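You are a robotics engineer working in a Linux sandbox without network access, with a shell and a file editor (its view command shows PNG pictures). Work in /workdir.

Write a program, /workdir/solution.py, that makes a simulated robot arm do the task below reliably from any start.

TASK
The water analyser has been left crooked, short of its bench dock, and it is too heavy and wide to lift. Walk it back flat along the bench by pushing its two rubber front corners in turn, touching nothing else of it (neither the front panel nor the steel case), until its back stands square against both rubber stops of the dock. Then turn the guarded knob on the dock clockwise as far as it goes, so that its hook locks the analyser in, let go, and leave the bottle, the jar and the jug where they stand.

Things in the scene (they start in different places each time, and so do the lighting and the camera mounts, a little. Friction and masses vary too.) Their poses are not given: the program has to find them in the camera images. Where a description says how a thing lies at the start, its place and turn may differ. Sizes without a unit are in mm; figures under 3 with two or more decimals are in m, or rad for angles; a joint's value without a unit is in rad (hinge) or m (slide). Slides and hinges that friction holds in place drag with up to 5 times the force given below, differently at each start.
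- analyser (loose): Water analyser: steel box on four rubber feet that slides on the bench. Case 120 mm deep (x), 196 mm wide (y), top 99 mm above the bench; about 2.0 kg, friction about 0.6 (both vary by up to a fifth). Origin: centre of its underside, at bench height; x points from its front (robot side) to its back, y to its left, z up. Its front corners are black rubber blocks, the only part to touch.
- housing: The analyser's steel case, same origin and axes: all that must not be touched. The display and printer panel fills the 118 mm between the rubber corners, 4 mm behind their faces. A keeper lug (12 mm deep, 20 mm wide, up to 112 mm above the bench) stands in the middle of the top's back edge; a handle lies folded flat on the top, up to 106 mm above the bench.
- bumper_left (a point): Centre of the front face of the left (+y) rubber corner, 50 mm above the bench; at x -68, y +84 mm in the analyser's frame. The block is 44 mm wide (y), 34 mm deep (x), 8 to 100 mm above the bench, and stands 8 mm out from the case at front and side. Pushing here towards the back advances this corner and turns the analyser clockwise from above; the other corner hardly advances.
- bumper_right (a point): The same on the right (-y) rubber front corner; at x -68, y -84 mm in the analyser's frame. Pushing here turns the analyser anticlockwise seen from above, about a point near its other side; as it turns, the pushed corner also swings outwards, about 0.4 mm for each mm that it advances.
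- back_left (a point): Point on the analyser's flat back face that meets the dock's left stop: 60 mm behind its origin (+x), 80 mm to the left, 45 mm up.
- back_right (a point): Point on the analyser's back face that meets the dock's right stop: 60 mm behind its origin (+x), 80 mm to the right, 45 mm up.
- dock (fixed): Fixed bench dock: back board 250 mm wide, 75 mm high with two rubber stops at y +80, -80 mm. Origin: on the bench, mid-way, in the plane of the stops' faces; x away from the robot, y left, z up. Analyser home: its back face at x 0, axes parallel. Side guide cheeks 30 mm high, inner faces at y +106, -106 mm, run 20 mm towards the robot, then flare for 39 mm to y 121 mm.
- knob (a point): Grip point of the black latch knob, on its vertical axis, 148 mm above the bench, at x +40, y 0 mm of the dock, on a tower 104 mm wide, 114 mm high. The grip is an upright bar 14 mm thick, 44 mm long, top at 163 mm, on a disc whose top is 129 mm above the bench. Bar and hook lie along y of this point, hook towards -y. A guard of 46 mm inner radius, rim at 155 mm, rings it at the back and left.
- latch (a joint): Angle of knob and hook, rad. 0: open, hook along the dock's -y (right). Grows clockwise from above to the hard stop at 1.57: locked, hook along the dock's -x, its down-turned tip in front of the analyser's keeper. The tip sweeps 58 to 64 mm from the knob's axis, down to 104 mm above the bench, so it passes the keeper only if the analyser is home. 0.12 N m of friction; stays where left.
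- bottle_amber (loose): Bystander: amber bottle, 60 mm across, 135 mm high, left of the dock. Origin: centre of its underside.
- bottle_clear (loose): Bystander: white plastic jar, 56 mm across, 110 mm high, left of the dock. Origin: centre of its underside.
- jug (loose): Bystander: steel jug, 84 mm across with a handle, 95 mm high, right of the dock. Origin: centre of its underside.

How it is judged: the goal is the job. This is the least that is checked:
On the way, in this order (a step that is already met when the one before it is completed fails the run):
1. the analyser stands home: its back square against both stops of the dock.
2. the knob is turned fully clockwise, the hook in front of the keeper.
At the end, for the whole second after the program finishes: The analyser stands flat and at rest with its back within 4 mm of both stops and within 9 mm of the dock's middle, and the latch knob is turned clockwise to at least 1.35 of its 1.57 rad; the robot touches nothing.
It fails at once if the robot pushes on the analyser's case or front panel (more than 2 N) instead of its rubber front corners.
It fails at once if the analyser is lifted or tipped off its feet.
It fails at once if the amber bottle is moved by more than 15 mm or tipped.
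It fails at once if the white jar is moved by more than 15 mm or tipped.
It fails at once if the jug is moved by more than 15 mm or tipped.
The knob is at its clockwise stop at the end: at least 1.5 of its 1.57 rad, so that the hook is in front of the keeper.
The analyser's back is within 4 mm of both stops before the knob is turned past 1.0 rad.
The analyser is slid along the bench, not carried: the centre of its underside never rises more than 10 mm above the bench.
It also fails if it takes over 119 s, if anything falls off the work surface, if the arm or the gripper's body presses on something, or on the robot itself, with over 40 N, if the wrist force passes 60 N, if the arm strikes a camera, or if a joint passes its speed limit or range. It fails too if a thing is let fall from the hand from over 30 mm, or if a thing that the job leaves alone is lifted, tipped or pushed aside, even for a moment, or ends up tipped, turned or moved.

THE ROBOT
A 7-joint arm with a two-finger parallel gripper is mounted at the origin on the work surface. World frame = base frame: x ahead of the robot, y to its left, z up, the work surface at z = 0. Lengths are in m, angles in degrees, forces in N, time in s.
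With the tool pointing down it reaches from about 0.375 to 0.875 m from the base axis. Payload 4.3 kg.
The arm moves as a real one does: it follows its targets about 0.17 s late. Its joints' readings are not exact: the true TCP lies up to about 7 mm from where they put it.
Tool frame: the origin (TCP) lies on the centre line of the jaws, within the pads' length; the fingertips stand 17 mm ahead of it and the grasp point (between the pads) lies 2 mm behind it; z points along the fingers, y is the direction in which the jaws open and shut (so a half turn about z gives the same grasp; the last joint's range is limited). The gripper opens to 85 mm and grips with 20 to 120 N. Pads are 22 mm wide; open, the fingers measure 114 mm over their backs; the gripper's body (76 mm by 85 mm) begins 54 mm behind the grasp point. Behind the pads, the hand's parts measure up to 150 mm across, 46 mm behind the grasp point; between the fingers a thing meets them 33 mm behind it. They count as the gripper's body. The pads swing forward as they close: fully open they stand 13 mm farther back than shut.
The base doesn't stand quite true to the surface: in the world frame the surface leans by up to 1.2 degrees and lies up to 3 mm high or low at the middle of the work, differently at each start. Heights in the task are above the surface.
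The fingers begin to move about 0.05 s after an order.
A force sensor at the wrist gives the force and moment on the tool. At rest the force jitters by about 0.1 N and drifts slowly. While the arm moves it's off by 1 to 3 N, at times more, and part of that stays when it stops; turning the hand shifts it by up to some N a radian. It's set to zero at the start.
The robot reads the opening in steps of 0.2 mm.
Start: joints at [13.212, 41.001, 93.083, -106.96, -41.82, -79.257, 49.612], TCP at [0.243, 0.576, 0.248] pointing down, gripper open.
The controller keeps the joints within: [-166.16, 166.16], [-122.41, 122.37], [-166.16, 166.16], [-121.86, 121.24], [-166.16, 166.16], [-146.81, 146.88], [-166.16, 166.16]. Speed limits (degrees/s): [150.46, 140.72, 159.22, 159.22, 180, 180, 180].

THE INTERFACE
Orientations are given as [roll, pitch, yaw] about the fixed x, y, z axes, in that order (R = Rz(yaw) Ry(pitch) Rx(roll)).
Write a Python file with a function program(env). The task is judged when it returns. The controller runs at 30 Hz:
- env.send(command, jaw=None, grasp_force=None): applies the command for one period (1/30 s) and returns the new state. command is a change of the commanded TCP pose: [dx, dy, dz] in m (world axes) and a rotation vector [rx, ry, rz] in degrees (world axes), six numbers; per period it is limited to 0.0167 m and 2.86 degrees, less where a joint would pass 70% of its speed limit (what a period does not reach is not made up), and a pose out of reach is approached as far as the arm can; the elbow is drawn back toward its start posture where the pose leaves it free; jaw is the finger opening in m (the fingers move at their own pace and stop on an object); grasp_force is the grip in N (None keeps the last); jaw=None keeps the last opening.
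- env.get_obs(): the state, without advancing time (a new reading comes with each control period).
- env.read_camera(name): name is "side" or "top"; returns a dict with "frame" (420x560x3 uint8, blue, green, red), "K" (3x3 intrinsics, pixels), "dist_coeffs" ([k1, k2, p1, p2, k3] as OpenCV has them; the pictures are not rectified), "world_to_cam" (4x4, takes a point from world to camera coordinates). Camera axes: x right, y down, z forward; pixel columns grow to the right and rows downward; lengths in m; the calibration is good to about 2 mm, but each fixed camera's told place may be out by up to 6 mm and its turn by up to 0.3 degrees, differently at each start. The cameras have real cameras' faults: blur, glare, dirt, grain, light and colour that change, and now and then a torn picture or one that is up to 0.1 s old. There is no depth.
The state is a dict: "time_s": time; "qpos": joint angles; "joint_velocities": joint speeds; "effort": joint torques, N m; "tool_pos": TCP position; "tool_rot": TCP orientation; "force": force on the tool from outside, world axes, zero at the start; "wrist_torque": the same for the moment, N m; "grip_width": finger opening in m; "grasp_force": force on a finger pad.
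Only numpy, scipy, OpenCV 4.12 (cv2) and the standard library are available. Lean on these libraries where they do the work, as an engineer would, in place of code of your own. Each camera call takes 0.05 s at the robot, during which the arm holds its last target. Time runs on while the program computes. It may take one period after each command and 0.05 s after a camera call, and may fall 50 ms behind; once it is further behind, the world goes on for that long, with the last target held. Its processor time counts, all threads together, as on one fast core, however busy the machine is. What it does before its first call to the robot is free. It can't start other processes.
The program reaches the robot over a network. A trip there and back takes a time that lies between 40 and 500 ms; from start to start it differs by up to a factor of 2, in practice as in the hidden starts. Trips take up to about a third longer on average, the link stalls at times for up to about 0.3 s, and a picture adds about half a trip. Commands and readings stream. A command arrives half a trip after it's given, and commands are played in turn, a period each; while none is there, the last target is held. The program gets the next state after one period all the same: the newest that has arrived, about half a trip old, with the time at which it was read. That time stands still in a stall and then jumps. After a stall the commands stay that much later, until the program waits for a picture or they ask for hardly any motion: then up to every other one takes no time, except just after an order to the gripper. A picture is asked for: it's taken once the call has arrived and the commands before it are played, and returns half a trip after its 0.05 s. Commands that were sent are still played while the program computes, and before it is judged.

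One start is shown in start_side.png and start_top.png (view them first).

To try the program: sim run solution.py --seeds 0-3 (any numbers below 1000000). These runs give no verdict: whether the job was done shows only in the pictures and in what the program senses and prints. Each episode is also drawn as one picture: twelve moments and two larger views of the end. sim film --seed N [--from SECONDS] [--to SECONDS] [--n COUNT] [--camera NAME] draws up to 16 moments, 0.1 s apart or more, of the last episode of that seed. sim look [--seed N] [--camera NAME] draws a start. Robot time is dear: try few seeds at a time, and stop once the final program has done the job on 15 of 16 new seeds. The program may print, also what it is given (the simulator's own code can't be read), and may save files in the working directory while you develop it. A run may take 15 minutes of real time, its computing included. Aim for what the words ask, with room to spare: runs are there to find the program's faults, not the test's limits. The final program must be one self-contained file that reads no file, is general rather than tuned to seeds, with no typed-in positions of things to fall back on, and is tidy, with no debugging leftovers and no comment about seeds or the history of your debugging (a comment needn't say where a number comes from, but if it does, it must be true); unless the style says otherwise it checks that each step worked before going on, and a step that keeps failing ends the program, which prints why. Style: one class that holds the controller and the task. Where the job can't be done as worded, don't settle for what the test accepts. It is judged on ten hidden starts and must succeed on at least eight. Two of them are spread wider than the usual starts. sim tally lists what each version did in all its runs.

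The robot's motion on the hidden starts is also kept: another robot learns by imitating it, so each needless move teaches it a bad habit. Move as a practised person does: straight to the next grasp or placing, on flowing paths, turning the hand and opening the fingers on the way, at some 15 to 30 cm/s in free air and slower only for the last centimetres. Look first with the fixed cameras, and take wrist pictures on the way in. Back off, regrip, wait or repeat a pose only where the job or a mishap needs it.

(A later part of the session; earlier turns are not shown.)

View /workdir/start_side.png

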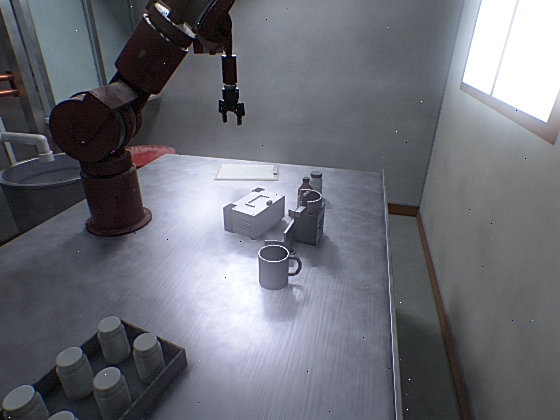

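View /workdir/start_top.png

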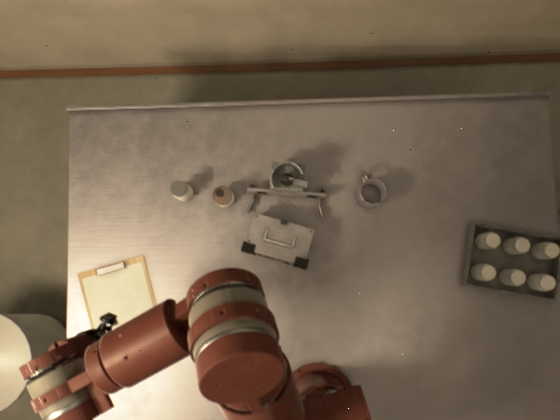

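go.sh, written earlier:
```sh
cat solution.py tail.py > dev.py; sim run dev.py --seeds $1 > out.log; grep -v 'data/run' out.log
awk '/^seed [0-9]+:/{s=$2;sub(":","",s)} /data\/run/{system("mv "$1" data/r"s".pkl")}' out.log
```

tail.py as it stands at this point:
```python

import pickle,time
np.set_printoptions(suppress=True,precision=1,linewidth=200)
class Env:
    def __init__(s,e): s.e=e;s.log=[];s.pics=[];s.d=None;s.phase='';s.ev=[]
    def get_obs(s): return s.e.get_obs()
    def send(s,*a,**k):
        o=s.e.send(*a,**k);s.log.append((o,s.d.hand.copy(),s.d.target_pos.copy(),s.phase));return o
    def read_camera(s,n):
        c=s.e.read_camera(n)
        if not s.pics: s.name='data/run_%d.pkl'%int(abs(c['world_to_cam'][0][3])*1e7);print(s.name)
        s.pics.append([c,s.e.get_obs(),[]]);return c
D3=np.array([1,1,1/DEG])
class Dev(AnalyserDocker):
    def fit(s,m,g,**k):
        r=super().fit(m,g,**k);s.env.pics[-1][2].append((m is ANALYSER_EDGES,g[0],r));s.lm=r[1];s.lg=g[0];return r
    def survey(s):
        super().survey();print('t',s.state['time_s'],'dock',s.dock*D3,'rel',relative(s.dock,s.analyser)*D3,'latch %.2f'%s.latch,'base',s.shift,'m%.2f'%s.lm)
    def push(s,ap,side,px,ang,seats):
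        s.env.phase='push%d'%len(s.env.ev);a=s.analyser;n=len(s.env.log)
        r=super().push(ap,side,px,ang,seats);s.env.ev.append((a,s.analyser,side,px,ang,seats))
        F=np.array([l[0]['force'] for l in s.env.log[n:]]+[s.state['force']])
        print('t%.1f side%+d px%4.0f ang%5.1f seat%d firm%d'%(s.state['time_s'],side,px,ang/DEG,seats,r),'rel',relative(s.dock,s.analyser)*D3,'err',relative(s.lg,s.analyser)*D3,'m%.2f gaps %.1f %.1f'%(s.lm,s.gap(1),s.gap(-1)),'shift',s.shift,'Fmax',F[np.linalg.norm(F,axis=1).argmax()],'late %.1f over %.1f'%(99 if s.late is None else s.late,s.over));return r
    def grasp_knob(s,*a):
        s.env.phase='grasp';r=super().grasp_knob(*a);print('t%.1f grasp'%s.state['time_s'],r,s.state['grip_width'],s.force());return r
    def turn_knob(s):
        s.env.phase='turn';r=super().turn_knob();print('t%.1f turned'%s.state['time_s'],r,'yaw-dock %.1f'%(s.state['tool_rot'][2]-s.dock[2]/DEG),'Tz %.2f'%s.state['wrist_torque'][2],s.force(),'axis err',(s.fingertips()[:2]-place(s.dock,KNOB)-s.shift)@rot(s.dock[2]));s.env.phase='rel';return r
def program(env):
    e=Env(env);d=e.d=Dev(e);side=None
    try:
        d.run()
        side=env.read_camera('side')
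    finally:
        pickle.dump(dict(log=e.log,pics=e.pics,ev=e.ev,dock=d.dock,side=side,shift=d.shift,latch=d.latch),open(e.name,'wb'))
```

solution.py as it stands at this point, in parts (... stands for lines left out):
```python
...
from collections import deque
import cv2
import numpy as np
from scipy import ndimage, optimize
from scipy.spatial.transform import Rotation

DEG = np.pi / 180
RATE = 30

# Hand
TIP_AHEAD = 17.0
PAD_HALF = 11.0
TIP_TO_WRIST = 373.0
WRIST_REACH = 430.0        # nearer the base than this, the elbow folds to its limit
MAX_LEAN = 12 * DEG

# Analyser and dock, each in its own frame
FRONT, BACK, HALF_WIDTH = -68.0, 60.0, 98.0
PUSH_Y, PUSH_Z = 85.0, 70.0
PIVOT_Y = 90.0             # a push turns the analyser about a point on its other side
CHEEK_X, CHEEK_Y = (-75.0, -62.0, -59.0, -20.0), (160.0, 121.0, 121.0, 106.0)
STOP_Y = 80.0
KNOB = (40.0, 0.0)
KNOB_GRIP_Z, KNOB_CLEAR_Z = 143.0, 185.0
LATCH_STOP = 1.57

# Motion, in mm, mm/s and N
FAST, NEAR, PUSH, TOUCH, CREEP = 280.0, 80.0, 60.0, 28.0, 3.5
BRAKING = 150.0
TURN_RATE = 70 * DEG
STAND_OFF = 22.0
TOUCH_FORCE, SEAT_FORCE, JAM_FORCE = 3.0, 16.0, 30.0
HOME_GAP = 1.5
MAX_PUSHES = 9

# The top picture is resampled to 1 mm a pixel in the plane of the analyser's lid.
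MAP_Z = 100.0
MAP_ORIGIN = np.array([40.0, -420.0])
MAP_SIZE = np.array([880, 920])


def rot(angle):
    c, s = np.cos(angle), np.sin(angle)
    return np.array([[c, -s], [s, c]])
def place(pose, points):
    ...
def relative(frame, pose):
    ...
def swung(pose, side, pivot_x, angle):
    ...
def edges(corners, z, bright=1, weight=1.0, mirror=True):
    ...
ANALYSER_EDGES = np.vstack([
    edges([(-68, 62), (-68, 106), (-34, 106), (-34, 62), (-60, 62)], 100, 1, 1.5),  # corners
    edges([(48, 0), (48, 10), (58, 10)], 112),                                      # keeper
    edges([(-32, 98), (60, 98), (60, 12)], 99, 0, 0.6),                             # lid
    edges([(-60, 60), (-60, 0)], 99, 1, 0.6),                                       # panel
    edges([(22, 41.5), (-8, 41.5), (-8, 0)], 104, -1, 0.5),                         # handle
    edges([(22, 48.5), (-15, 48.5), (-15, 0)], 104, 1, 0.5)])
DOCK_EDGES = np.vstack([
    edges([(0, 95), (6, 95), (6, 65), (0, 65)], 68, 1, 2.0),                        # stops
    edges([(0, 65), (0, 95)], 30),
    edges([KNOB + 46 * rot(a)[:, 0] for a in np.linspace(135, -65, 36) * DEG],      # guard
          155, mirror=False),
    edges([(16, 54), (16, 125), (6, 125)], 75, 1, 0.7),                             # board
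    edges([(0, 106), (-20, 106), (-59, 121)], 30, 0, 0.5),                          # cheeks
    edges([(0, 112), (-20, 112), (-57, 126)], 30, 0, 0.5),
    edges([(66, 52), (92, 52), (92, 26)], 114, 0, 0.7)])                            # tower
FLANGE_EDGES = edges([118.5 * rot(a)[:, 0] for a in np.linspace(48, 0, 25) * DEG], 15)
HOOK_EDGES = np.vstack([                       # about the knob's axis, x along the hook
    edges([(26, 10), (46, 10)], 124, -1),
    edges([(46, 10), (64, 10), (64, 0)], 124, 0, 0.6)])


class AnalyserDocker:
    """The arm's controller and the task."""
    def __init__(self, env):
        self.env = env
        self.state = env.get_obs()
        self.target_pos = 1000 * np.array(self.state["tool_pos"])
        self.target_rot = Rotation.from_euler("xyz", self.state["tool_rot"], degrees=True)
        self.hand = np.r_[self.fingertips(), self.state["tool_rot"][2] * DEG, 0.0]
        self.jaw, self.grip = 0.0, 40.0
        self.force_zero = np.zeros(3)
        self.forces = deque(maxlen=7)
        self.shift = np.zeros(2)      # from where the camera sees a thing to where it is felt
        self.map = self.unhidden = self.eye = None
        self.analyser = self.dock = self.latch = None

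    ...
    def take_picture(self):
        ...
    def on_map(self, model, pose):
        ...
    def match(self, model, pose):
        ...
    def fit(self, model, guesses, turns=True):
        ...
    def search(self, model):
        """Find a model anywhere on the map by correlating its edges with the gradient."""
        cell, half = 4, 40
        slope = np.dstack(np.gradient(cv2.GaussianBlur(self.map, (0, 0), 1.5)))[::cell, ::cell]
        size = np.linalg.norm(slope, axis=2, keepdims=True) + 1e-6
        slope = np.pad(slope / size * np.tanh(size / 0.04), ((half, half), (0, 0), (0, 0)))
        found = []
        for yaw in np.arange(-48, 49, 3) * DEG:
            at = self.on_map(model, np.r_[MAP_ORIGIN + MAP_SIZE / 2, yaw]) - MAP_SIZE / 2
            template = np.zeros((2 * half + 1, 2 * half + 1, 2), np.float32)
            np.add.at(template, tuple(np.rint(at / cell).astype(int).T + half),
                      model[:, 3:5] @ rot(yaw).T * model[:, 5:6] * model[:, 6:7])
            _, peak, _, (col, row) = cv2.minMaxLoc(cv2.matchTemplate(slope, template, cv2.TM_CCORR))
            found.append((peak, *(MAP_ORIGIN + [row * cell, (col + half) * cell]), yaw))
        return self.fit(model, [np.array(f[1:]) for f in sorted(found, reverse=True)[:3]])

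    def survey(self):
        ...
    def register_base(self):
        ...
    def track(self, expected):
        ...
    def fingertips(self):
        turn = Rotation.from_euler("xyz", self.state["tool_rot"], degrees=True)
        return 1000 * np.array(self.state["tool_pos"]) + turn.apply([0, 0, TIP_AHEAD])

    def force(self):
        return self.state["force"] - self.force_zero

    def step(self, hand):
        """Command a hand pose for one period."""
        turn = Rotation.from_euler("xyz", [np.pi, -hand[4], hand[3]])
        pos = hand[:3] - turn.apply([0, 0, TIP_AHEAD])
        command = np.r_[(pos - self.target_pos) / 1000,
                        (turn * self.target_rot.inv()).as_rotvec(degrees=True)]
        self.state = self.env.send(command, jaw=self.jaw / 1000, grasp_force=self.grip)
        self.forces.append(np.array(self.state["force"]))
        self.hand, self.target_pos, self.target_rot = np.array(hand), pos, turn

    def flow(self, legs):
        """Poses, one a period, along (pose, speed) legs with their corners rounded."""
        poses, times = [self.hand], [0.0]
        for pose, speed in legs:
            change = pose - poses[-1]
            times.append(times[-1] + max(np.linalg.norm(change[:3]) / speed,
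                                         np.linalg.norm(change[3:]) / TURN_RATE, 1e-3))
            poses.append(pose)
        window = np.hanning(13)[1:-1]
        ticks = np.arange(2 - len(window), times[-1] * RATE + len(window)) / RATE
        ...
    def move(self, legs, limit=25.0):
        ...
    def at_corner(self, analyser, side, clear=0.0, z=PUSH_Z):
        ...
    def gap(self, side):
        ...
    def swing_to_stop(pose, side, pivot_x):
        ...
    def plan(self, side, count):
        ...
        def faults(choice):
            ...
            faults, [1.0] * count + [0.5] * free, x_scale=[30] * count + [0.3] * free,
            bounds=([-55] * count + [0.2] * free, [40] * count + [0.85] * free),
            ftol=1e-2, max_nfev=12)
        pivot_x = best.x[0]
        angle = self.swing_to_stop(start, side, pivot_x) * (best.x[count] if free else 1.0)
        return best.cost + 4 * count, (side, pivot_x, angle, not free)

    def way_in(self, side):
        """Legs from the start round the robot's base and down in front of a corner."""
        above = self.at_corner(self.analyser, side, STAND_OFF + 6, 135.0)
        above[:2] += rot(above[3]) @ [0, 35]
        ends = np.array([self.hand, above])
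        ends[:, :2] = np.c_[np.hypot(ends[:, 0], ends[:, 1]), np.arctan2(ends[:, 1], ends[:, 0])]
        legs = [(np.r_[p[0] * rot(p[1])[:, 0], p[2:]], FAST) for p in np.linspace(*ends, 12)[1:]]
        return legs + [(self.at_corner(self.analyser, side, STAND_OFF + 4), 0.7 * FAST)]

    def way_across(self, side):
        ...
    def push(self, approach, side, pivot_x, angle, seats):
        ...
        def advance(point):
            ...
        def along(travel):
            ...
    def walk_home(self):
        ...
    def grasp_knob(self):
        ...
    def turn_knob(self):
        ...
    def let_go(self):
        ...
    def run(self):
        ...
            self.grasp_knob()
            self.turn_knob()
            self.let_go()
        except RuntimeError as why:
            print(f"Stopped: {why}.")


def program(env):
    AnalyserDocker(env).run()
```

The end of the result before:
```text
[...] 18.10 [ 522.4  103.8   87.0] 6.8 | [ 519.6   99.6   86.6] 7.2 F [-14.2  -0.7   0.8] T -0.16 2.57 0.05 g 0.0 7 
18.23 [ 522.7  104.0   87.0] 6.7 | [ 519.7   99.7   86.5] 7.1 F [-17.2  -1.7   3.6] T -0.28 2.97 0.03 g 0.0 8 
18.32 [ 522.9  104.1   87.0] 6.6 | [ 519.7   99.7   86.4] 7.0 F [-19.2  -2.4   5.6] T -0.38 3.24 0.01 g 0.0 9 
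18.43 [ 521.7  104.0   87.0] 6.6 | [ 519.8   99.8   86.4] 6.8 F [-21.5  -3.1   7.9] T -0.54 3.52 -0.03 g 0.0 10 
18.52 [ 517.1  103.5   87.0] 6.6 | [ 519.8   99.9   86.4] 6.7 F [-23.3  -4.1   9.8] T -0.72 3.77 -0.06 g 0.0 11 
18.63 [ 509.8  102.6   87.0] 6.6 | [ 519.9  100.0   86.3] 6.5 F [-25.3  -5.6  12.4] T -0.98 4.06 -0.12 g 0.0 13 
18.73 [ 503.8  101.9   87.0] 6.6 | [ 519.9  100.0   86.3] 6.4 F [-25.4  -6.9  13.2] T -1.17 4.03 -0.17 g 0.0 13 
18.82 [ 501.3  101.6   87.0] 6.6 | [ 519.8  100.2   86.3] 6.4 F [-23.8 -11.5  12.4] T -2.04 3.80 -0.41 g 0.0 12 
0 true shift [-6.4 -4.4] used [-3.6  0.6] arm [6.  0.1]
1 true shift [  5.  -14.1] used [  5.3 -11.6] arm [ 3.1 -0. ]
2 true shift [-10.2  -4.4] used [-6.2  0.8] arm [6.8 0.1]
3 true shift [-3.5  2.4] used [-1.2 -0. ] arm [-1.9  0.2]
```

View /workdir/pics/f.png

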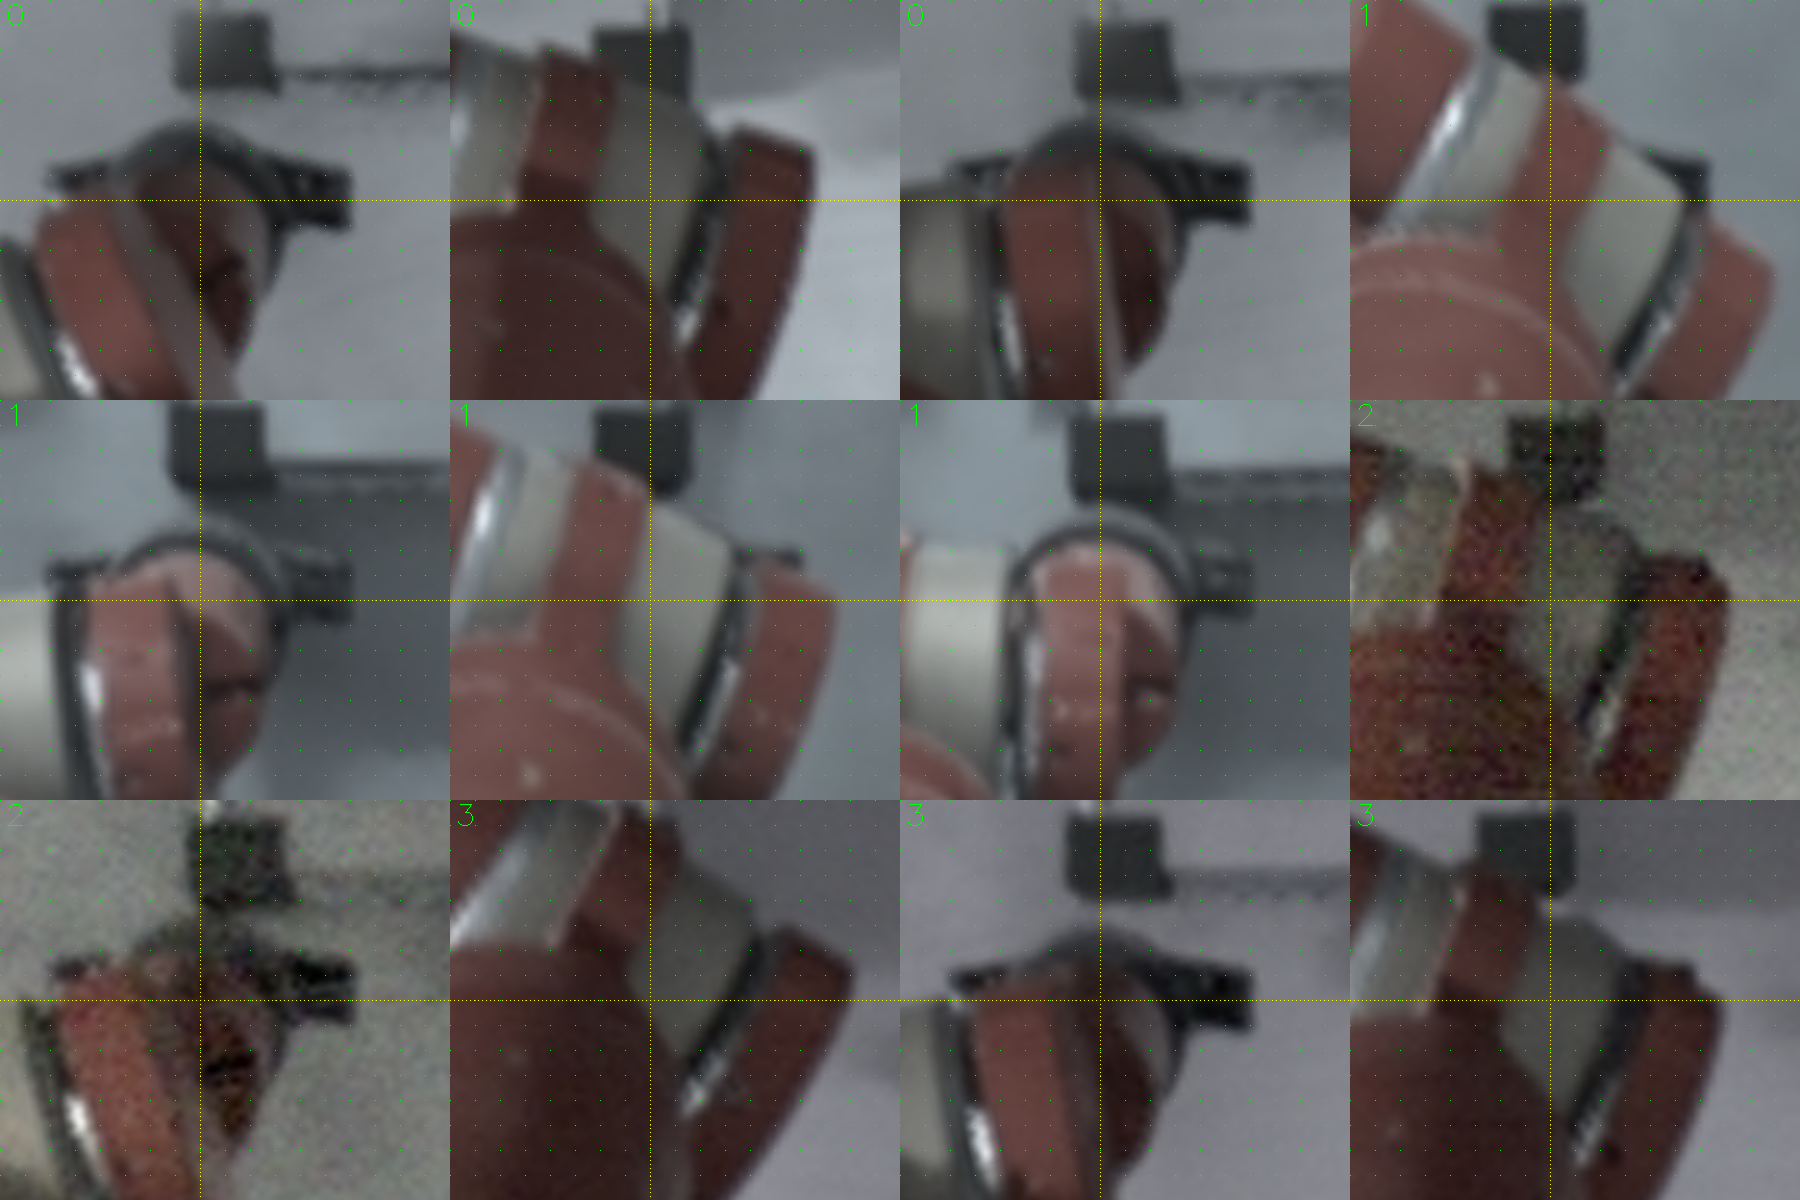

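```bash
cd /workdir; python3 - <<'E'
s=open('solution.py').read()
def rep(a,b):
    global s
    assert a in s,a
    s=s.replace(a,b)
def between(a,b,t):
    global s
    i=s.index(a);j=s.index(b,i);s=s[:i]+t+s[j:]
between("# Hand\n","# The top picture",'''# Hand
TIP_AHEAD = 17.0
PAD_HALF = 11.0
TIP_TO_KNUCKLES, TIP_TO_WRIST = 87.0, 373.0
WRIST_REACH = 430.0        # nearer the base than this, the elbow folds to its limit
MAX_LEAN = 12 * DEG

# Analyser and dock, each in its own frame
FRONT, BACK, HALF_WIDTH = -68.0, 60.0, 98.0
PUSH_Y, PUSH_Z = 85.0, 69.0   # at this height the links behind the pads clear the lid
PIVOT_Y = 102.0               # a push turns the analyser about a point on its other side
LEVER = PUSH_Y + PIVOT_Y
LANE_X, LANE_Y = (-75.0, -62.0, -59.0, -20.0), (160.0, 121.0, 121.0, 106.0)   # between cheeks
STOP_Y = 80.0
KNOB = (40.0, 0.0)
LID_CLEAR_Z, KNOB_GRIP_Z, KNOB_CLEAR_Z = 135.0, 144.0, 182.0
KNOB_OPENING, KNOB_GRIP = 36.0, 22.0

# Motion, in mm, s, N and N m
FAST, NEAR, PUSH, TOUCH, CREEP = 280.0, 80.0, 60.0, 28.0, 3.5
PUSH_ACCEL = 150.0
TURN_RATE, KNOB_RATE = 70 * DEG, 45 * DEG
STAND_OFF = 22.0
TOUCH_FORCE, BUMP_FORCE, SEAT_FORCE, JAM_FORCE = 3.0, 12.0, 14.0, 26.0
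STOP_TORQUE = 0.25
MAX_PUSHES = 10

''')
rep('''HOOK_EDGES =''','''KNUCKLE_EDGES = np.vstack([                    # the shut hand from above
    edges([(13, -46), (12, -61), (-12, -61), (-13, -46)], PUSH_Z + TIP_TO_KNUCKLES, mirror=False),
    edges([(4, 61), (12, 61), (13, 50)], PUSH_Z + TIP_TO_KNUCKLES, mirror=False)])
HOOK_EDGES =''')
between("        self.jaw, self.grip = ","    # Seeing",'''        self.jaw = 0.0
        self.forces, self.tips = deque(maxlen=6), deque(maxlen=6)   # the latest readings
        self.force_zero = np.zeros(3)
        self.stale = 0                # periods since the last new reading
        self.shift = np.zeros(2)      # from where the camera sees a thing to where it is felt
        self.map = self.unhidden = self.eye = None
        self.analyser = self.dock = self.latch = None

''')
between("    def fit(","        unit = np",'''    def in_view(self, model, pose):
        """The samples of a model that the arm does not hide."""
        return model[ndimage.map_coordinates(self.unhidden, self.on_map(model, pose).T, order=0) > 0]

    def fit(self, model, guesses, turns=True):
        """The best pose near any of the guesses, and its match."""
''')
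between("        return self.fit(model, [np.array(f[1:])","    # Moving",'''        guesses = [np.array(f[1:]) for f in sorted(found, reverse=True)[:3]]
        seen = self.in_view(model, guesses[0])
        return self.fit(seen if len(seen) > len(model) / 3 else model, guesses)

    def camera_error(self):
        """How far from the origin the camera sees the robot's own base flange."""
        steps = range(-12, 13, 3)
        guesses = [np.array([x, y, 0.0]) for x in steps for y in steps]
        pose, match = self.fit(FLANGE_EDGES, guesses, turns=False)
        return pose[:2] if match > 0.5 and max(abs(pose)) < 17 else np.zeros(2)

    def survey(self):
        """Find the analyser, the dock and the latch's angle; two pictures must agree."""
        earlier = []
        for _ in range(6):
            self.take_picture()
            analyser, analyser_match = self.search(ANALYSER_EDGES)
            dock, dock_match = self.search(DOCK_EDGES)
            if min(analyser_match, dock_match) < 0.7:
                continue
            latch = max(np.arange(0, 0.5, 0.02), key=lambda a: self.match(
                HOOK_EDGES, np.r_[place(dock, KNOB), dock[2] - np.pi / 2 - a]))
            found = np.r_[analyser, dock, latch, -self.camera_error()]
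            for other in earlier:
                if np.all(abs(found - other)[:6] < [2.5, 2.5, 1.5 * DEG] * 2):
                    mean = (found + other) / 2
                    self.analyser, self.dock = mean[:3], mean[3:6]
                    self.latch, self.shift = mean[6], mean[7:]
                    return
            earlier.append(found)
        raise RuntimeError("the analyser and its dock were not found in the top camera")

    def track(self, expected):
        """Find the analyser again, near where a push should have left it."""
        for spread in (8, 12, 20, 20):
            self.take_picture()
            seen = self.in_view(ANALYSER_EDGES, expected)
            if len(seen) < len(ANALYSER_EDGES) / 5:
                continue
            steps = range(-spread, spread + 1, 4)
            pose, match = self.fit(seen, [expected + [x, y, a * 0.008]
                                          for x in steps for y in steps for a in steps])
            if match > 0.8:
                self.analyser = pose
                return
        raise RuntimeError("the analyser is not to be seen where the push should have left it")

    def register_hand(self):
        """Correct the shift sideways from where the last picture shows the hand's knuckles."""
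        turn = Rotation.from_euler("xyz", self.state["tool_rot"], degrees=True)
        middle = self.fingertips() - turn.apply([0, 0, TIP_TO_KNUCKLES])
        expected = np.r_[middle[:2] - self.shift, self.hand[3]]
        seen = self.in_view(KNUCKLE_EDGES, expected)
        if len(seen) < len(KNUCKLE_EDGES) / 2:
            return
        guesses = [np.r_[place(expected, [x, y]), expected[2]]
                   for x in range(-4, 15, 2) for y in range(-8, 9, 2)]
        pose, match = self.fit(seen, guesses, turns=False)
        aside = relative(expected, pose)[1]
        if match > 0.6 and abs(aside) < 10:
            self.shift -= aside * rot(expected[2])[:, 1]

''')
between("    def step(","    def flow(",'''    def step(self, hand):
        """Command a hand pose for one period."""
        turn = Rotation.from_euler("xyz", [np.pi, -hand[4], hand[3]])
        pos = hand[:3] - turn.apply([0, 0, TIP_AHEAD])
        command = np.r_[(pos - self.target_pos) / 1000,
                        (turn * self.target_rot.inv()).as_rotvec(degrees=True)]
        before = self.state["time_s"]
        self.state = self.env.send(command, jaw=self.jaw / 1000, grasp_force=KNOB_GRIP)
        self.hand, self.target_pos, self.target_rot = np.array(hand), pos, turn
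        self.stale = 0 if self.state["time_s"] > before else self.stale + 1
        if not self.stale:
            self.forces.append(np.array(self.state["force"]))
            self.tips.append(self.fingertips())

''')
between("    def move(","    def gap(",'''    def move(self, legs):
        for pose in self.flow(legs):
            self.step(pose)

    def bumped(self):
        return len(self.forces) > 2 and all(
            np.linalg.norm(f - self.force_zero) > BUMP_FORCE for f in list(self.forces)[-3:])

    def back_off(self):
        """Take the load off at once, then draw back from the analyser's front."""
        back = np.r_[-rot(self.hand[3])[:, 0], 0, 0, 0]
        self.step(self.hand + 1.5 * back)
        self.move([(self.hand + (STAND_OFF - 1.5) * back, NEAR)])

    # Walking the analyser

    def at_corner(self, analyser, side, clear=0.0):
        """The hand's pose square to a rubber corner, leaning as far as the reach allows."""
        tip = place(analyser, [FRONT - PAD_HALF - clear, side * PUSH_Y]) + self.shift
        lean = np.clip((np.linalg.norm(tip) - WRIST_REACH) / TIP_TO_WRIST, 0, MAX_LEAN)
        return np.r_[tip, PUSH_Z - PAD_HALF * np.sin(lean), analyser[2], lean]

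''')
s=s.replace("CHEEK_X","LANE_X").replace("CHEEK_Y","LANE_Y")
between("    def way_in(","def program(",'''    def way_in(self, ready):
        """Legs from the start round the robot's base and down to a pose before a corner."""
        above = np.r_[ready[:2] + rot(ready[3]) @ [-4, 35], LID_CLEAR_Z, ready[3:]]
        ends = np.array([self.hand, above])
        ends[:, :2] = np.c_[np.hypot(ends[:, 0], ends[:, 1]), np.arctan2(ends[:, 1], ends[:, 0])]
        legs = [(np.r_[p[0] * rot(p[1])[:, 0], p[2:]], FAST) for p in np.linspace(*ends, 12)[1:]]
        return legs + [(ready, 0.6 * FAST)]

    @staticmethod
    def way_across(ready):
        """The leg along the front panel, well clear of it, to the other corner."""
        return [(ready, FAST)]

    def push(self, way, side, pivot_x, angle, seats):
        """Push a corner along its arc, back off and look; True if it was felt to seat."""
        start, stroke = self.analyser, angle * LEVER
        face = self.at_corner(start, side)

        def advance(point):
            return (point[:2] - face[:2]) @ rot(start[2])[:, 0]

        def along(travel):
            # A finger that sinks wedges the analyser on the bench: meet it rising a little.
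            pose = swung(start, side, pivot_x, max(travel, 0) / LEVER)
            dip = 0.12 * max(6 - travel, 0)
            return self.at_corner(pose, side, max(-travel, 0)) - [0, 0, dip, 0, 0]

        legs = way(along(-STAND_OFF)) + [(along(-11), NEAR), (along(0), TOUCH)]
        for tick, pose in enumerate(self.flow(legs)):
            self.step(pose)
            if tick > RATE / 2 and self.bumped():
                self.back_off()
                raise RuntimeError("the hand met something on its way to a corner")
            if np.linalg.norm(pose[:3] - face[:3]) < 7:
                break
        self.force_zero = np.median(self.forces, axis=0)

        travel, speed, rise = advance(self.hand), TOUCH, 0.0
        touched, late = False, 0.0         # late: how far beyond its seen place the corner is met
        creep_before, creep_beyond = (1.5, 8.0) if seats else (0.0, 0.0)
        while True:
            forces = np.array(self.forces) - self.force_zero
            resistance = -forces[:, :2] @ rot(self.hand[3])[:, 0]
            if not touched and min(resistance[-2:]) > TOUCH_FORCE:
                touched, late = True, advance(self.tips[-3])
            # Pressing down adds bench friction, which must not pass for a stop.
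            load = min((resistance - 0.3 * np.maximum(forces[:, 2], 0))[-2:])
            still = np.linalg.norm((self.tips[-1] - self.tips[-4])[:2]) < 0.3
            left = stroke + late - travel
            seated = seats and speed == CREEP and (load > JAM_FORCE or load > SEAT_FORCE and still)
            if seated or load > JAM_FORCE or left < -creep_beyond:
                break
            braking = np.sqrt(2 * PUSH_ACCEL * max(0, left - creep_before))
            speed = max(CREEP, min(TOUCH if travel < 3 else PUSH, braking, speed + PUSH_ACCEL / RATE))
            if speed > CREEP or self.stale < 3:
                travel += speed / RATE
            rise += 0.12 * (forces[-1, 2] - np.clip(forces[-1, 2], 0, 2)) / RATE
            self.step(along(travel) + [0, 0, rise, 0, 0])

        self.back_off()
        self.shift += late * rot(self.dock[2])[:, 0]
        self.track(swung(start, side, pivot_x, np.clip(travel - late, 0, stroke) / LEVER))
        if side > 0:                       # at the right corner the wrist hides the hand
            self.register_hand()
        return seated and abs(self.gap(side)) < 3.5

    def walk_home(self):
        """Push the corners in turn until the back stands against both stops."""
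        sides, way, other_seated = (1, -1), self.way_in, False
        for _ in range(MAX_PUSHES):
            counts = (2, 3, 4) if min(self.gap(1), self.gap(-1)) > 12 else (2,)
            _, (side, pivot_x, angle, seats) = min(
                self.plan(side, count) for side in sides for count in counts)
            if seats and self.gap(-side) > 12:
                # Stop just short, so that this corner needn't scrape along its rubber stop.
                angle, seats = max(0, angle - 2 / LEVER), False
            seated = self.push(way, side, pivot_x, angle, seats)
            askew = self.gap(-side) - self.gap(side)
            if seated and askew < (2.0 if other_seated else 0.7):
                return
            sides, way, other_seated = (-side,), self.way_across, seated
        raise RuntimeError(f"the analyser is not home after {MAX_PUSHES} pushes")

    # Locking the latch

    def reach_knob(self):
        """Arch over the analyser and down round the bar, turning and opening on the way."""
        # The analyser has been felt at the stops, so any gap still seen is the camera's error.
        seen_gap = min(self.gap(1), self.gap(-1))
        axis = place(self.dock, [KNOB[0] - seen_gap, KNOB[1]]) + self.shift
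        over = np.r_[axis, KNOB_CLEAR_Z, self.dock[2] + np.pi / 2 - self.latch, 0]
        up = np.r_[self.hand[:2], LID_CLEAR_Z, self.hand[3:]]
        crest = (up + over) / 2
        crest[2] = KNOB_CLEAR_Z + 12
        down = np.r_[axis, KNOB_GRIP_Z, over[3:]]
        for pose in self.flow([(up, FAST), (crest, FAST), (over, FAST), (down, PUSH)]):
            if pose[2] > LID_CLEAR_Z:
                self.jaw = KNOB_OPENING
                if self.bumped():
                    raise RuntimeError("the hand met something on its way to the knob")
            self.step(pose)

    def grasp_knob(self):
        """Close gently, giving way to the finger that touches first; True if the bar is held."""
        self.force_zero = np.median(self.forces, axis=0)
        for _ in range(2 * RATE):
            self.jaw = max(0, self.jaw - 45 / RATE)
            self.step(self.hand + np.r_[0.15 * self.force(), 0, 0] / RATE)
            if self.state["grasp_force"] > 0.6 * KNOB_GRIP and self.state["grip_width"] < 0.019:
                break
        self.jaw = 0.0
        return 0.010 < self.state["grip_width"] < 0.024

    def turn_knob(self):
        """Turn clockwise until the stop is felt, about the axis that the knob's pull reveals."""
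        hand, rate, drags = self.hand.copy(), 0.0, []
        # Least squares for fingertips = axis + rot(yaw) @ offset, starting from no offset.
        rows, felt = [np.c_[np.zeros((2, 2)), 0.4 * np.eye(2)]], [np.zeros(2)]
        while hand[3] > self.dock[2] - 25 * DEG:
            yaw = self.state["tool_rot"][2] * DEG
            unloaded = self.fingertips() + self.force() / 30
            rows.append(np.c_[np.eye(2), rot(yaw)])
            felt.append(unloaded[:2])
            axis, offset = np.linalg.lstsq(np.vstack(rows), np.hstack(felt))[0].reshape(2, 2)
            wanted = np.clip(3 * (hand[3] - self.dock[2]) + 8 * DEG, 8 * DEG, KNOB_RATE)
            wanted *= np.interp(np.linalg.norm(self.force()), [20, 40], [1, 0.3])
            rate = min(wanted, rate + 70 * DEG / RATE)
            hand[3] -= rate / RATE
            hand[:2] += 0.25 * (axis + rot(hand[3]) @ offset - hand[:2])
            hand[2] += 0.1 * (unloaded[2] - hand[2])
            self.step(hand)
            drags.append(self.state["wrist_torque"][2])
            short = yaw - self.dock[2]
            if short < 35 * DEG and min(drags[-2:]) > np.median(drags) + STOP_TORQUE * (
                    1 if short < 2 * DEG else 4):
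                if short > 2 * DEG:
                    raise RuntimeError(f"the knob jams {short:.2f} rad short of its stop")
                return
        raise RuntimeError("the knob's stop was not felt")

    def let_go(self):
        """Open the fingers and rise out of the guard."""
        self.jaw = KNOB_OPENING
        for _ in range(6):
            self.step(self.hand)
        self.move([(self.hand + [0, 0, 25, 0, 0], NEAR), (self.hand + [0, 0, 75, 0, 0], FAST)])

    def lock(self):
        """Take the knob, turn it to its stop and let go, whatever came of it."""
        try:
            self.reach_knob()
            if not self.grasp_knob():
                raise RuntimeError("the fingers did not close on the knob's bar")
            self.turn_knob()
        finally:
            self.let_go()
        if self.state["grip_width"] < 0.025 and self.bumped():
            raise RuntimeError("the hand did not come free of the knob")

    def run(self):
        try:
            self.survey()
            self.walk_home()
            self.lock()
        except RuntimeError as why:
            print(f"Stopped: {why}.")
        else:
            print("The analyser is home and the latch is at its stop.")


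''')
open('solution.py','w').write(s)
t=open('tail.py').read()
t=t.replace(",'late %.1f over %.1f'%(99 if s.late is None else s.late,s.over)",",'Fzmin %.1f'%F[:,2].min(),s.kn").replace("s.lm=r[1];s.lg=g[0];return r","s.fm=r[1];return r\n    def track(s,e):\n        s.lg=e;s.kn='';super().track(e);s.lm=s.fm\n    def register_hand(s):\n        a=s.shift.copy();s.fm=0;super().register_hand();s.kn='knuckle %.1f m%.1f'%((s.shift-a)[1],s.fm)\n    def reach_knob(s):\n        s.env.phase='reach';super().reach_knob()").replace("'base',s.shift,'m%.2f'%s.lm","'base',s.shift")
t=t.replace(";s.env.phase='rel'",";print('   turn Fmax %.0f drag %.2f width %.1f'%(max(np.linalg.norm(l[0]['force']) for l in s.env.log if l[3]=='turn'),np.median([l[0]['wrist_torque'][2] for l in s.env.log if l[3]=='turn']),1000*s.state['grip_width']));s.env.phase='rel'")
open('tail.py','w').write(t)
E
sh go.sh 0-5 | grep -v drawn
```

```text
seed 0: ran (26.62 s, 0.69 s of it while the program computed)
  peaks (forces smoothed over 0.04 s; joint_speed as a share of its limit): {'wrist_N': 44.34, 'joint_speed': 0.68}
  printed:
    t 0.8583 dock [622.  -48.1  -8.9] rel [-120.5    9.3    8.6] latch 0.00 base [-4.2 -2.5]
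    t6.8 side+1 px  -9 ang 21.6 seat0 firm0 rel [-84.8   6.1 -11.6] err [-2.7  0.9  1.5] m1.62 gaps 10.0 42.1 shift [-6.6 -5.6] Fmax [-25.2   8.   32.1] Fzmin -5.6 knuckle -3.3 m2.1
    t12.0 side-1 px  17 ang 12.9 seat1 firm1 rel [-62.9   0.7   2. ] err [-0.6  0.4  0.6] m1.42 gaps 5.7 0.1 shift [-6.3 -5.6] Fmax [-20.5  15.   14.4] Fzmin -5.1 
    t16.4 side+1 px  -5 ang  1.8 seat1 firm1 rel [-61.2   2.   -0.7] err [-1.5  1.4 -0.8] m1.56 gaps 0.3 2.2 shift [-5.6 -7.8] Fmax [-28.7  -8.4   5.1] Fzmin -4.6 knuckle -2.0 m2.1
    t19.7 grasp True 0.013515 [-4.   0.3 23.1]
    t23.6 turned None yaw-dock -1.9 Tz 0.96 [  2.8  -4.3 -13.2] axis err [-4.1  3.3]
       turn Fmax 45 drag 0.59 width 13.5
    The analyser is home and the latch is at its stop.
seed 1: ran (29.94 s, 0.72 s of it while the program computed)
  peaks (forces smoothed over 0.04 s; joint_speed as a share of its limit): {'wrist_N': 48.34, 'joint_speed': 0.52}
  printed:
    t 0.95 dock [665.9  49.    7.2] rel [-134.9   -3.2   -2.6] latch 0.16 base [  6.6 -10.4]
    t7.0 side-1 px  -8 ang 12.4 seat0 firm0 rel [-113.4   -2.1    7.8] err [-0.9 -1.9 -2. ] m1.48 gaps 64.9 43.1 shift [  1.8 -11. ] Fmax [-9.6 -0.5  2.1] Fzmin -5.1 
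    t10.8 side+1 px  20 ang 18.9 seat0 firm0 rel [-85.3   4.  -13.9] err [-5.5 -0.7 -2.8] m1.38 gaps 7.8 46.2 shift [  4.9 -13.8] Fmax [-15.7  -6.2  14.6] Fzmin -4.5 knuckle -3.2 m1.6
    t15.6 side-1 px   0 ang 14.1 seat1 firm1 rel [-59.8  -2.4   1. ] err [ 0.6 -3.4  0.7] m1.37 gaps 1.2 -1.5 shift [  3.5 -14. ] Fmax [-28.5   7.7  22.3] Fzmin -5.0 
    t20.2 side+1 px   2 ang  0.4 seat1 firm1 rel [-60.2  -2.4   0.7] err [-1.2  0.   0.1] m1.38 gaps 1.2 -0.7 shift [  6.5 -15.8] Fmax [-23.8 -10.1  13.1] Fzmin -1.0 knuckle -2.2 m1.0
    t23.4 grasp True 0.013515 [-18.6   1.6  26.2]
    t27.0 turned None yaw-dock -1.5 Tz 0.77 [-4.8 -2.1 -7.9] axis err [-2.   1.9]
       turn Fmax 49 drag 0.35 width 13.4
    The analyser is home and the latch is at its stop.
seed 2: ran (27.52 s, 0.75 s of it while the program computed)
  peaks (forces smoothed over 0.04 s; joint_speed as a share of its limit): {'wrist_N': 44.52, 'joint_speed': 0.56}
  printed:
    t 1.2833 dock [655.6   7.   -7.5] rel [-126.5    4.1  -14.2] latch 0.05 base [-8.  -0.5]
    t8.1 side-1 px  15 ang 26.0 seat0 firm0 rel [-82.7  -2.4  13.1] err [-1.6  1.7  1.3] m1.59 gaps 42.3 6.1 shift [-9.3 -0.3] Fmax [-17.5  14.   21.2] Fzmin -5.4 
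    t12.6 side+1 px  -6 ang 12.9 seat1 firm1 rel [-63.3   0.5  -0.3] err [-3.6  1.7 -0.5] m1.40 gaps 2.9 3.7 shift [-6.5 -5.3] Fmax [-40.7 -11.3  14.6] Fzmin -3.7 knuckle -4.5 m2.2
    t16.5 side-1 px   2 ang  1.1 seat1 firm1 rel [-61.5   1.8   0.7] err [-0.2  1.3 -0.1] m1.49 gaps 2.5 0.6 shift [-9.6 -4.9] Fmax [-26.6  -3.2  15.6] Fzmin -0.8 
    t20.1 grasp True 0.013515 [-4.7  2.5 17.4]
    t24.2 turned None yaw-dock -1.5 Tz 0.86 [-4.1 -1.7 -0.3] axis err [-0.7  0.3]
       turn Fmax 45 drag 0.55 width 13.5
    The analyser is home and the latch is at its stop.
seed 3: ran (29.16 s, 0.87 s of it while the program computed)
  peaks (forces smoothed over 0.04 s; joint_speed as a share of its limit): {'wrist_N': 58.02, 'joint_speed': 0.58}
  printed:
    t 0.9917 dock [642.7   7.8   1.4] rel [-142.    -1.1  -11.3] latch 0.00 base [-0.2  7. ]
    t7.2 side-1 px  -8 ang 18.8 seat0 firm0 rel [-105.7   -1.2    5.8] err [ 2.7 -2.  -1.8] m1.44 gaps 54.1 37.9 shift [-2.  7.] Fmax [-25.8   1.5  24.2] Fzmin -6.0 
    t10.8 side+1 px  21 ang 15.6 seat0 firm0 rel [-82.5   2.9 -11.1] err [-4.5 -1.4 -1.3] m1.60 gaps 8.3 39.0 shift [-0.5 -0.2] Fmax [-17.2  -2.8  15.9] Fzmin -4.6 knuckle -7.2 m2.3
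    t14.7 side-1 px   3 ang 11.9 seat1 firm1 rel [-61.4   1.    0.6] err [ 0.1  0.5 -0.2] m1.59 gaps 2.3 0.5 shift [-2.1 -0.2] Fmax [-24.4   9.3  19.8] Fzmin -6.1 
    t19.3 side+1 px  -2 ang  0.7 seat1 firm1 rel [-61.1   1.    0.3] err [-1.   0.1  0.4] m1.56 gaps 1.5 0.6 shift [ 2.5 -2. ] Fmax [-27.1  -4.9  17.6] Fzmin -1.4 knuckle -1.9 m2.0
    t22.7 grasp True 0.018761999999999997 [-40.7   5.7  38.1]
    t26.3 turned None yaw-dock -1.6 Tz 0.62 [ -0.2  -5.4 -15.1] axis err [-9.1  4.6]
       turn Fmax 58 drag 0.25 width 13.4
    The analyser is home and the latch is at its stop.
seed 4: ran (31.68 s, 0.81 s of it while the program computed)
  peaks (forces smoothed over 0.04 s; joint_speed as a share of its limit): {'wrist_N': 37.47, 'joint_speed': 0.57}
  printed:
    t 1.275 dock [665.7 112.5  -7.5] rel [-125.5   -3.3  -10.8] latch 0.40 base [ 6.9 -2.7]
    t7.6 side-1 px   5 ang 24.1 seat0 firm0 rel [-87.1  -7.7   9.9] err [-4.9 -2.4 -3.4] m1.51 gaps 41.7 14.2 shift [ 3.1 -2.2] Fmax [-26.6   4.8  28.5] Fzmin -6.4 
    t11.2 side+1 px  30 ang 12.2 seat0 firm0 rel [-68.   -1.1  -3.4] err [-2.  -1.2 -1.1] m1.58 gaps 3.4 12.8 shift [ 6.5 -1.3] Fmax [-22.6   0.1  23.8] Fzmin -6.1 knuckle 1.4 m2.3
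    t16.0 side-1 px -13 ang  3.9 seat1 firm1 rel [-61.1  -0.9   0.7] err [-0.1 -0.5  0.1] m1.52 gaps 2.0 0.1 shift [ 4. -1.] Fmax [-30.   10.6  17.6] Fzmin -5.3 
    t20.5 side+1 px   2 ang  0.6 seat1 firm1 rel [-60.5  -0.5   0.2] err [-0.6  0.4  0.1] m1.50 gaps 0.8 0.3 shift [ 6.  -4.1] Fmax [-31.6  -2.6  17.1] Fzmin -3.3 knuckle -2.8 m2.3
    t23.6 grasp True 0.017967 [-13.7   1.9  23.8]
    t28.6 turned None yaw-dock -14.7 Tz 0.95 [ -5.   -1.7 -13.5] axis err [-2.1  2.5]
       turn Fmax 34 drag 0.58 width 18.0
    The analyser is home and the latch is at its stop.
seed 5: ran (29.87 s, 0.82 s of it while the program computed)
  peaks (forces smoothed over 0.04 s; joint_speed as a share of its limit): {'wrist_N': 56.91, 'joint_speed': 0.58}
  printed:
    t 1.1167 dock [665.2  45.3  -4.5] rel [-142.5   -3.8  -14.9] latch 0.10 base [ 1.6 -2.3]
    t7.2 side-1 px -19 ang 21.0 seat0 firm0 rel [-101.2   -3.8    3.4] err [ 3.3 -4.3 -2.8] m1.53 gaps 46.0 36.5 shift [ 0.8 -2.3] Fmax [-15.6  12.6  20.7] Fzmin -4.0 
    t10.6 side+1 px  35 ang 13.0 seat0 firm0 rel [-81.    2.6 -10.9] err [-3.3 -0.9 -1.2] m1.46 gaps 7.0 37.2 shift [ 2.  -3.1] Fmax [-21.8  -4.   23.9] Fzmin -4.7 knuckle -0.7 m1.9
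    t16.4 side-1 px   1 ang 11.4 seat1 firm1 rel [-60.1  -1.1   0.8] err [ 0.8 -1.7  0.3] m1.42 gaps 1.2 -1.1 shift [ 0.6 -3. ] Fmax [-22.8   7.4  19.8] Fzmin -6.0 
    t20.3 side+1 px   2 ang  0.4 seat1 firm1 rel [-60.   -0.9   1.5] err [-0.7  0.2  1.1] m1.43 gaps 2.0 -2.1 shift [ 3.1 -4.8] Fmax [-23.3  -3.3   6.3] Fzmin -8.3 knuckle -1.6 m1.8
    t23.4 grasp True 0.018602999999999998 [-31.1   5.6  29.3]
    t27.1 turned None yaw-dock -0.9 Tz 0.69 [  2.3  -3.1 -23.6] axis err [-2.7  1.6]
       turn Fmax 58 drag 0.38 width 13.4
    The analyser is home and the latch is at its stop.
6 run
```

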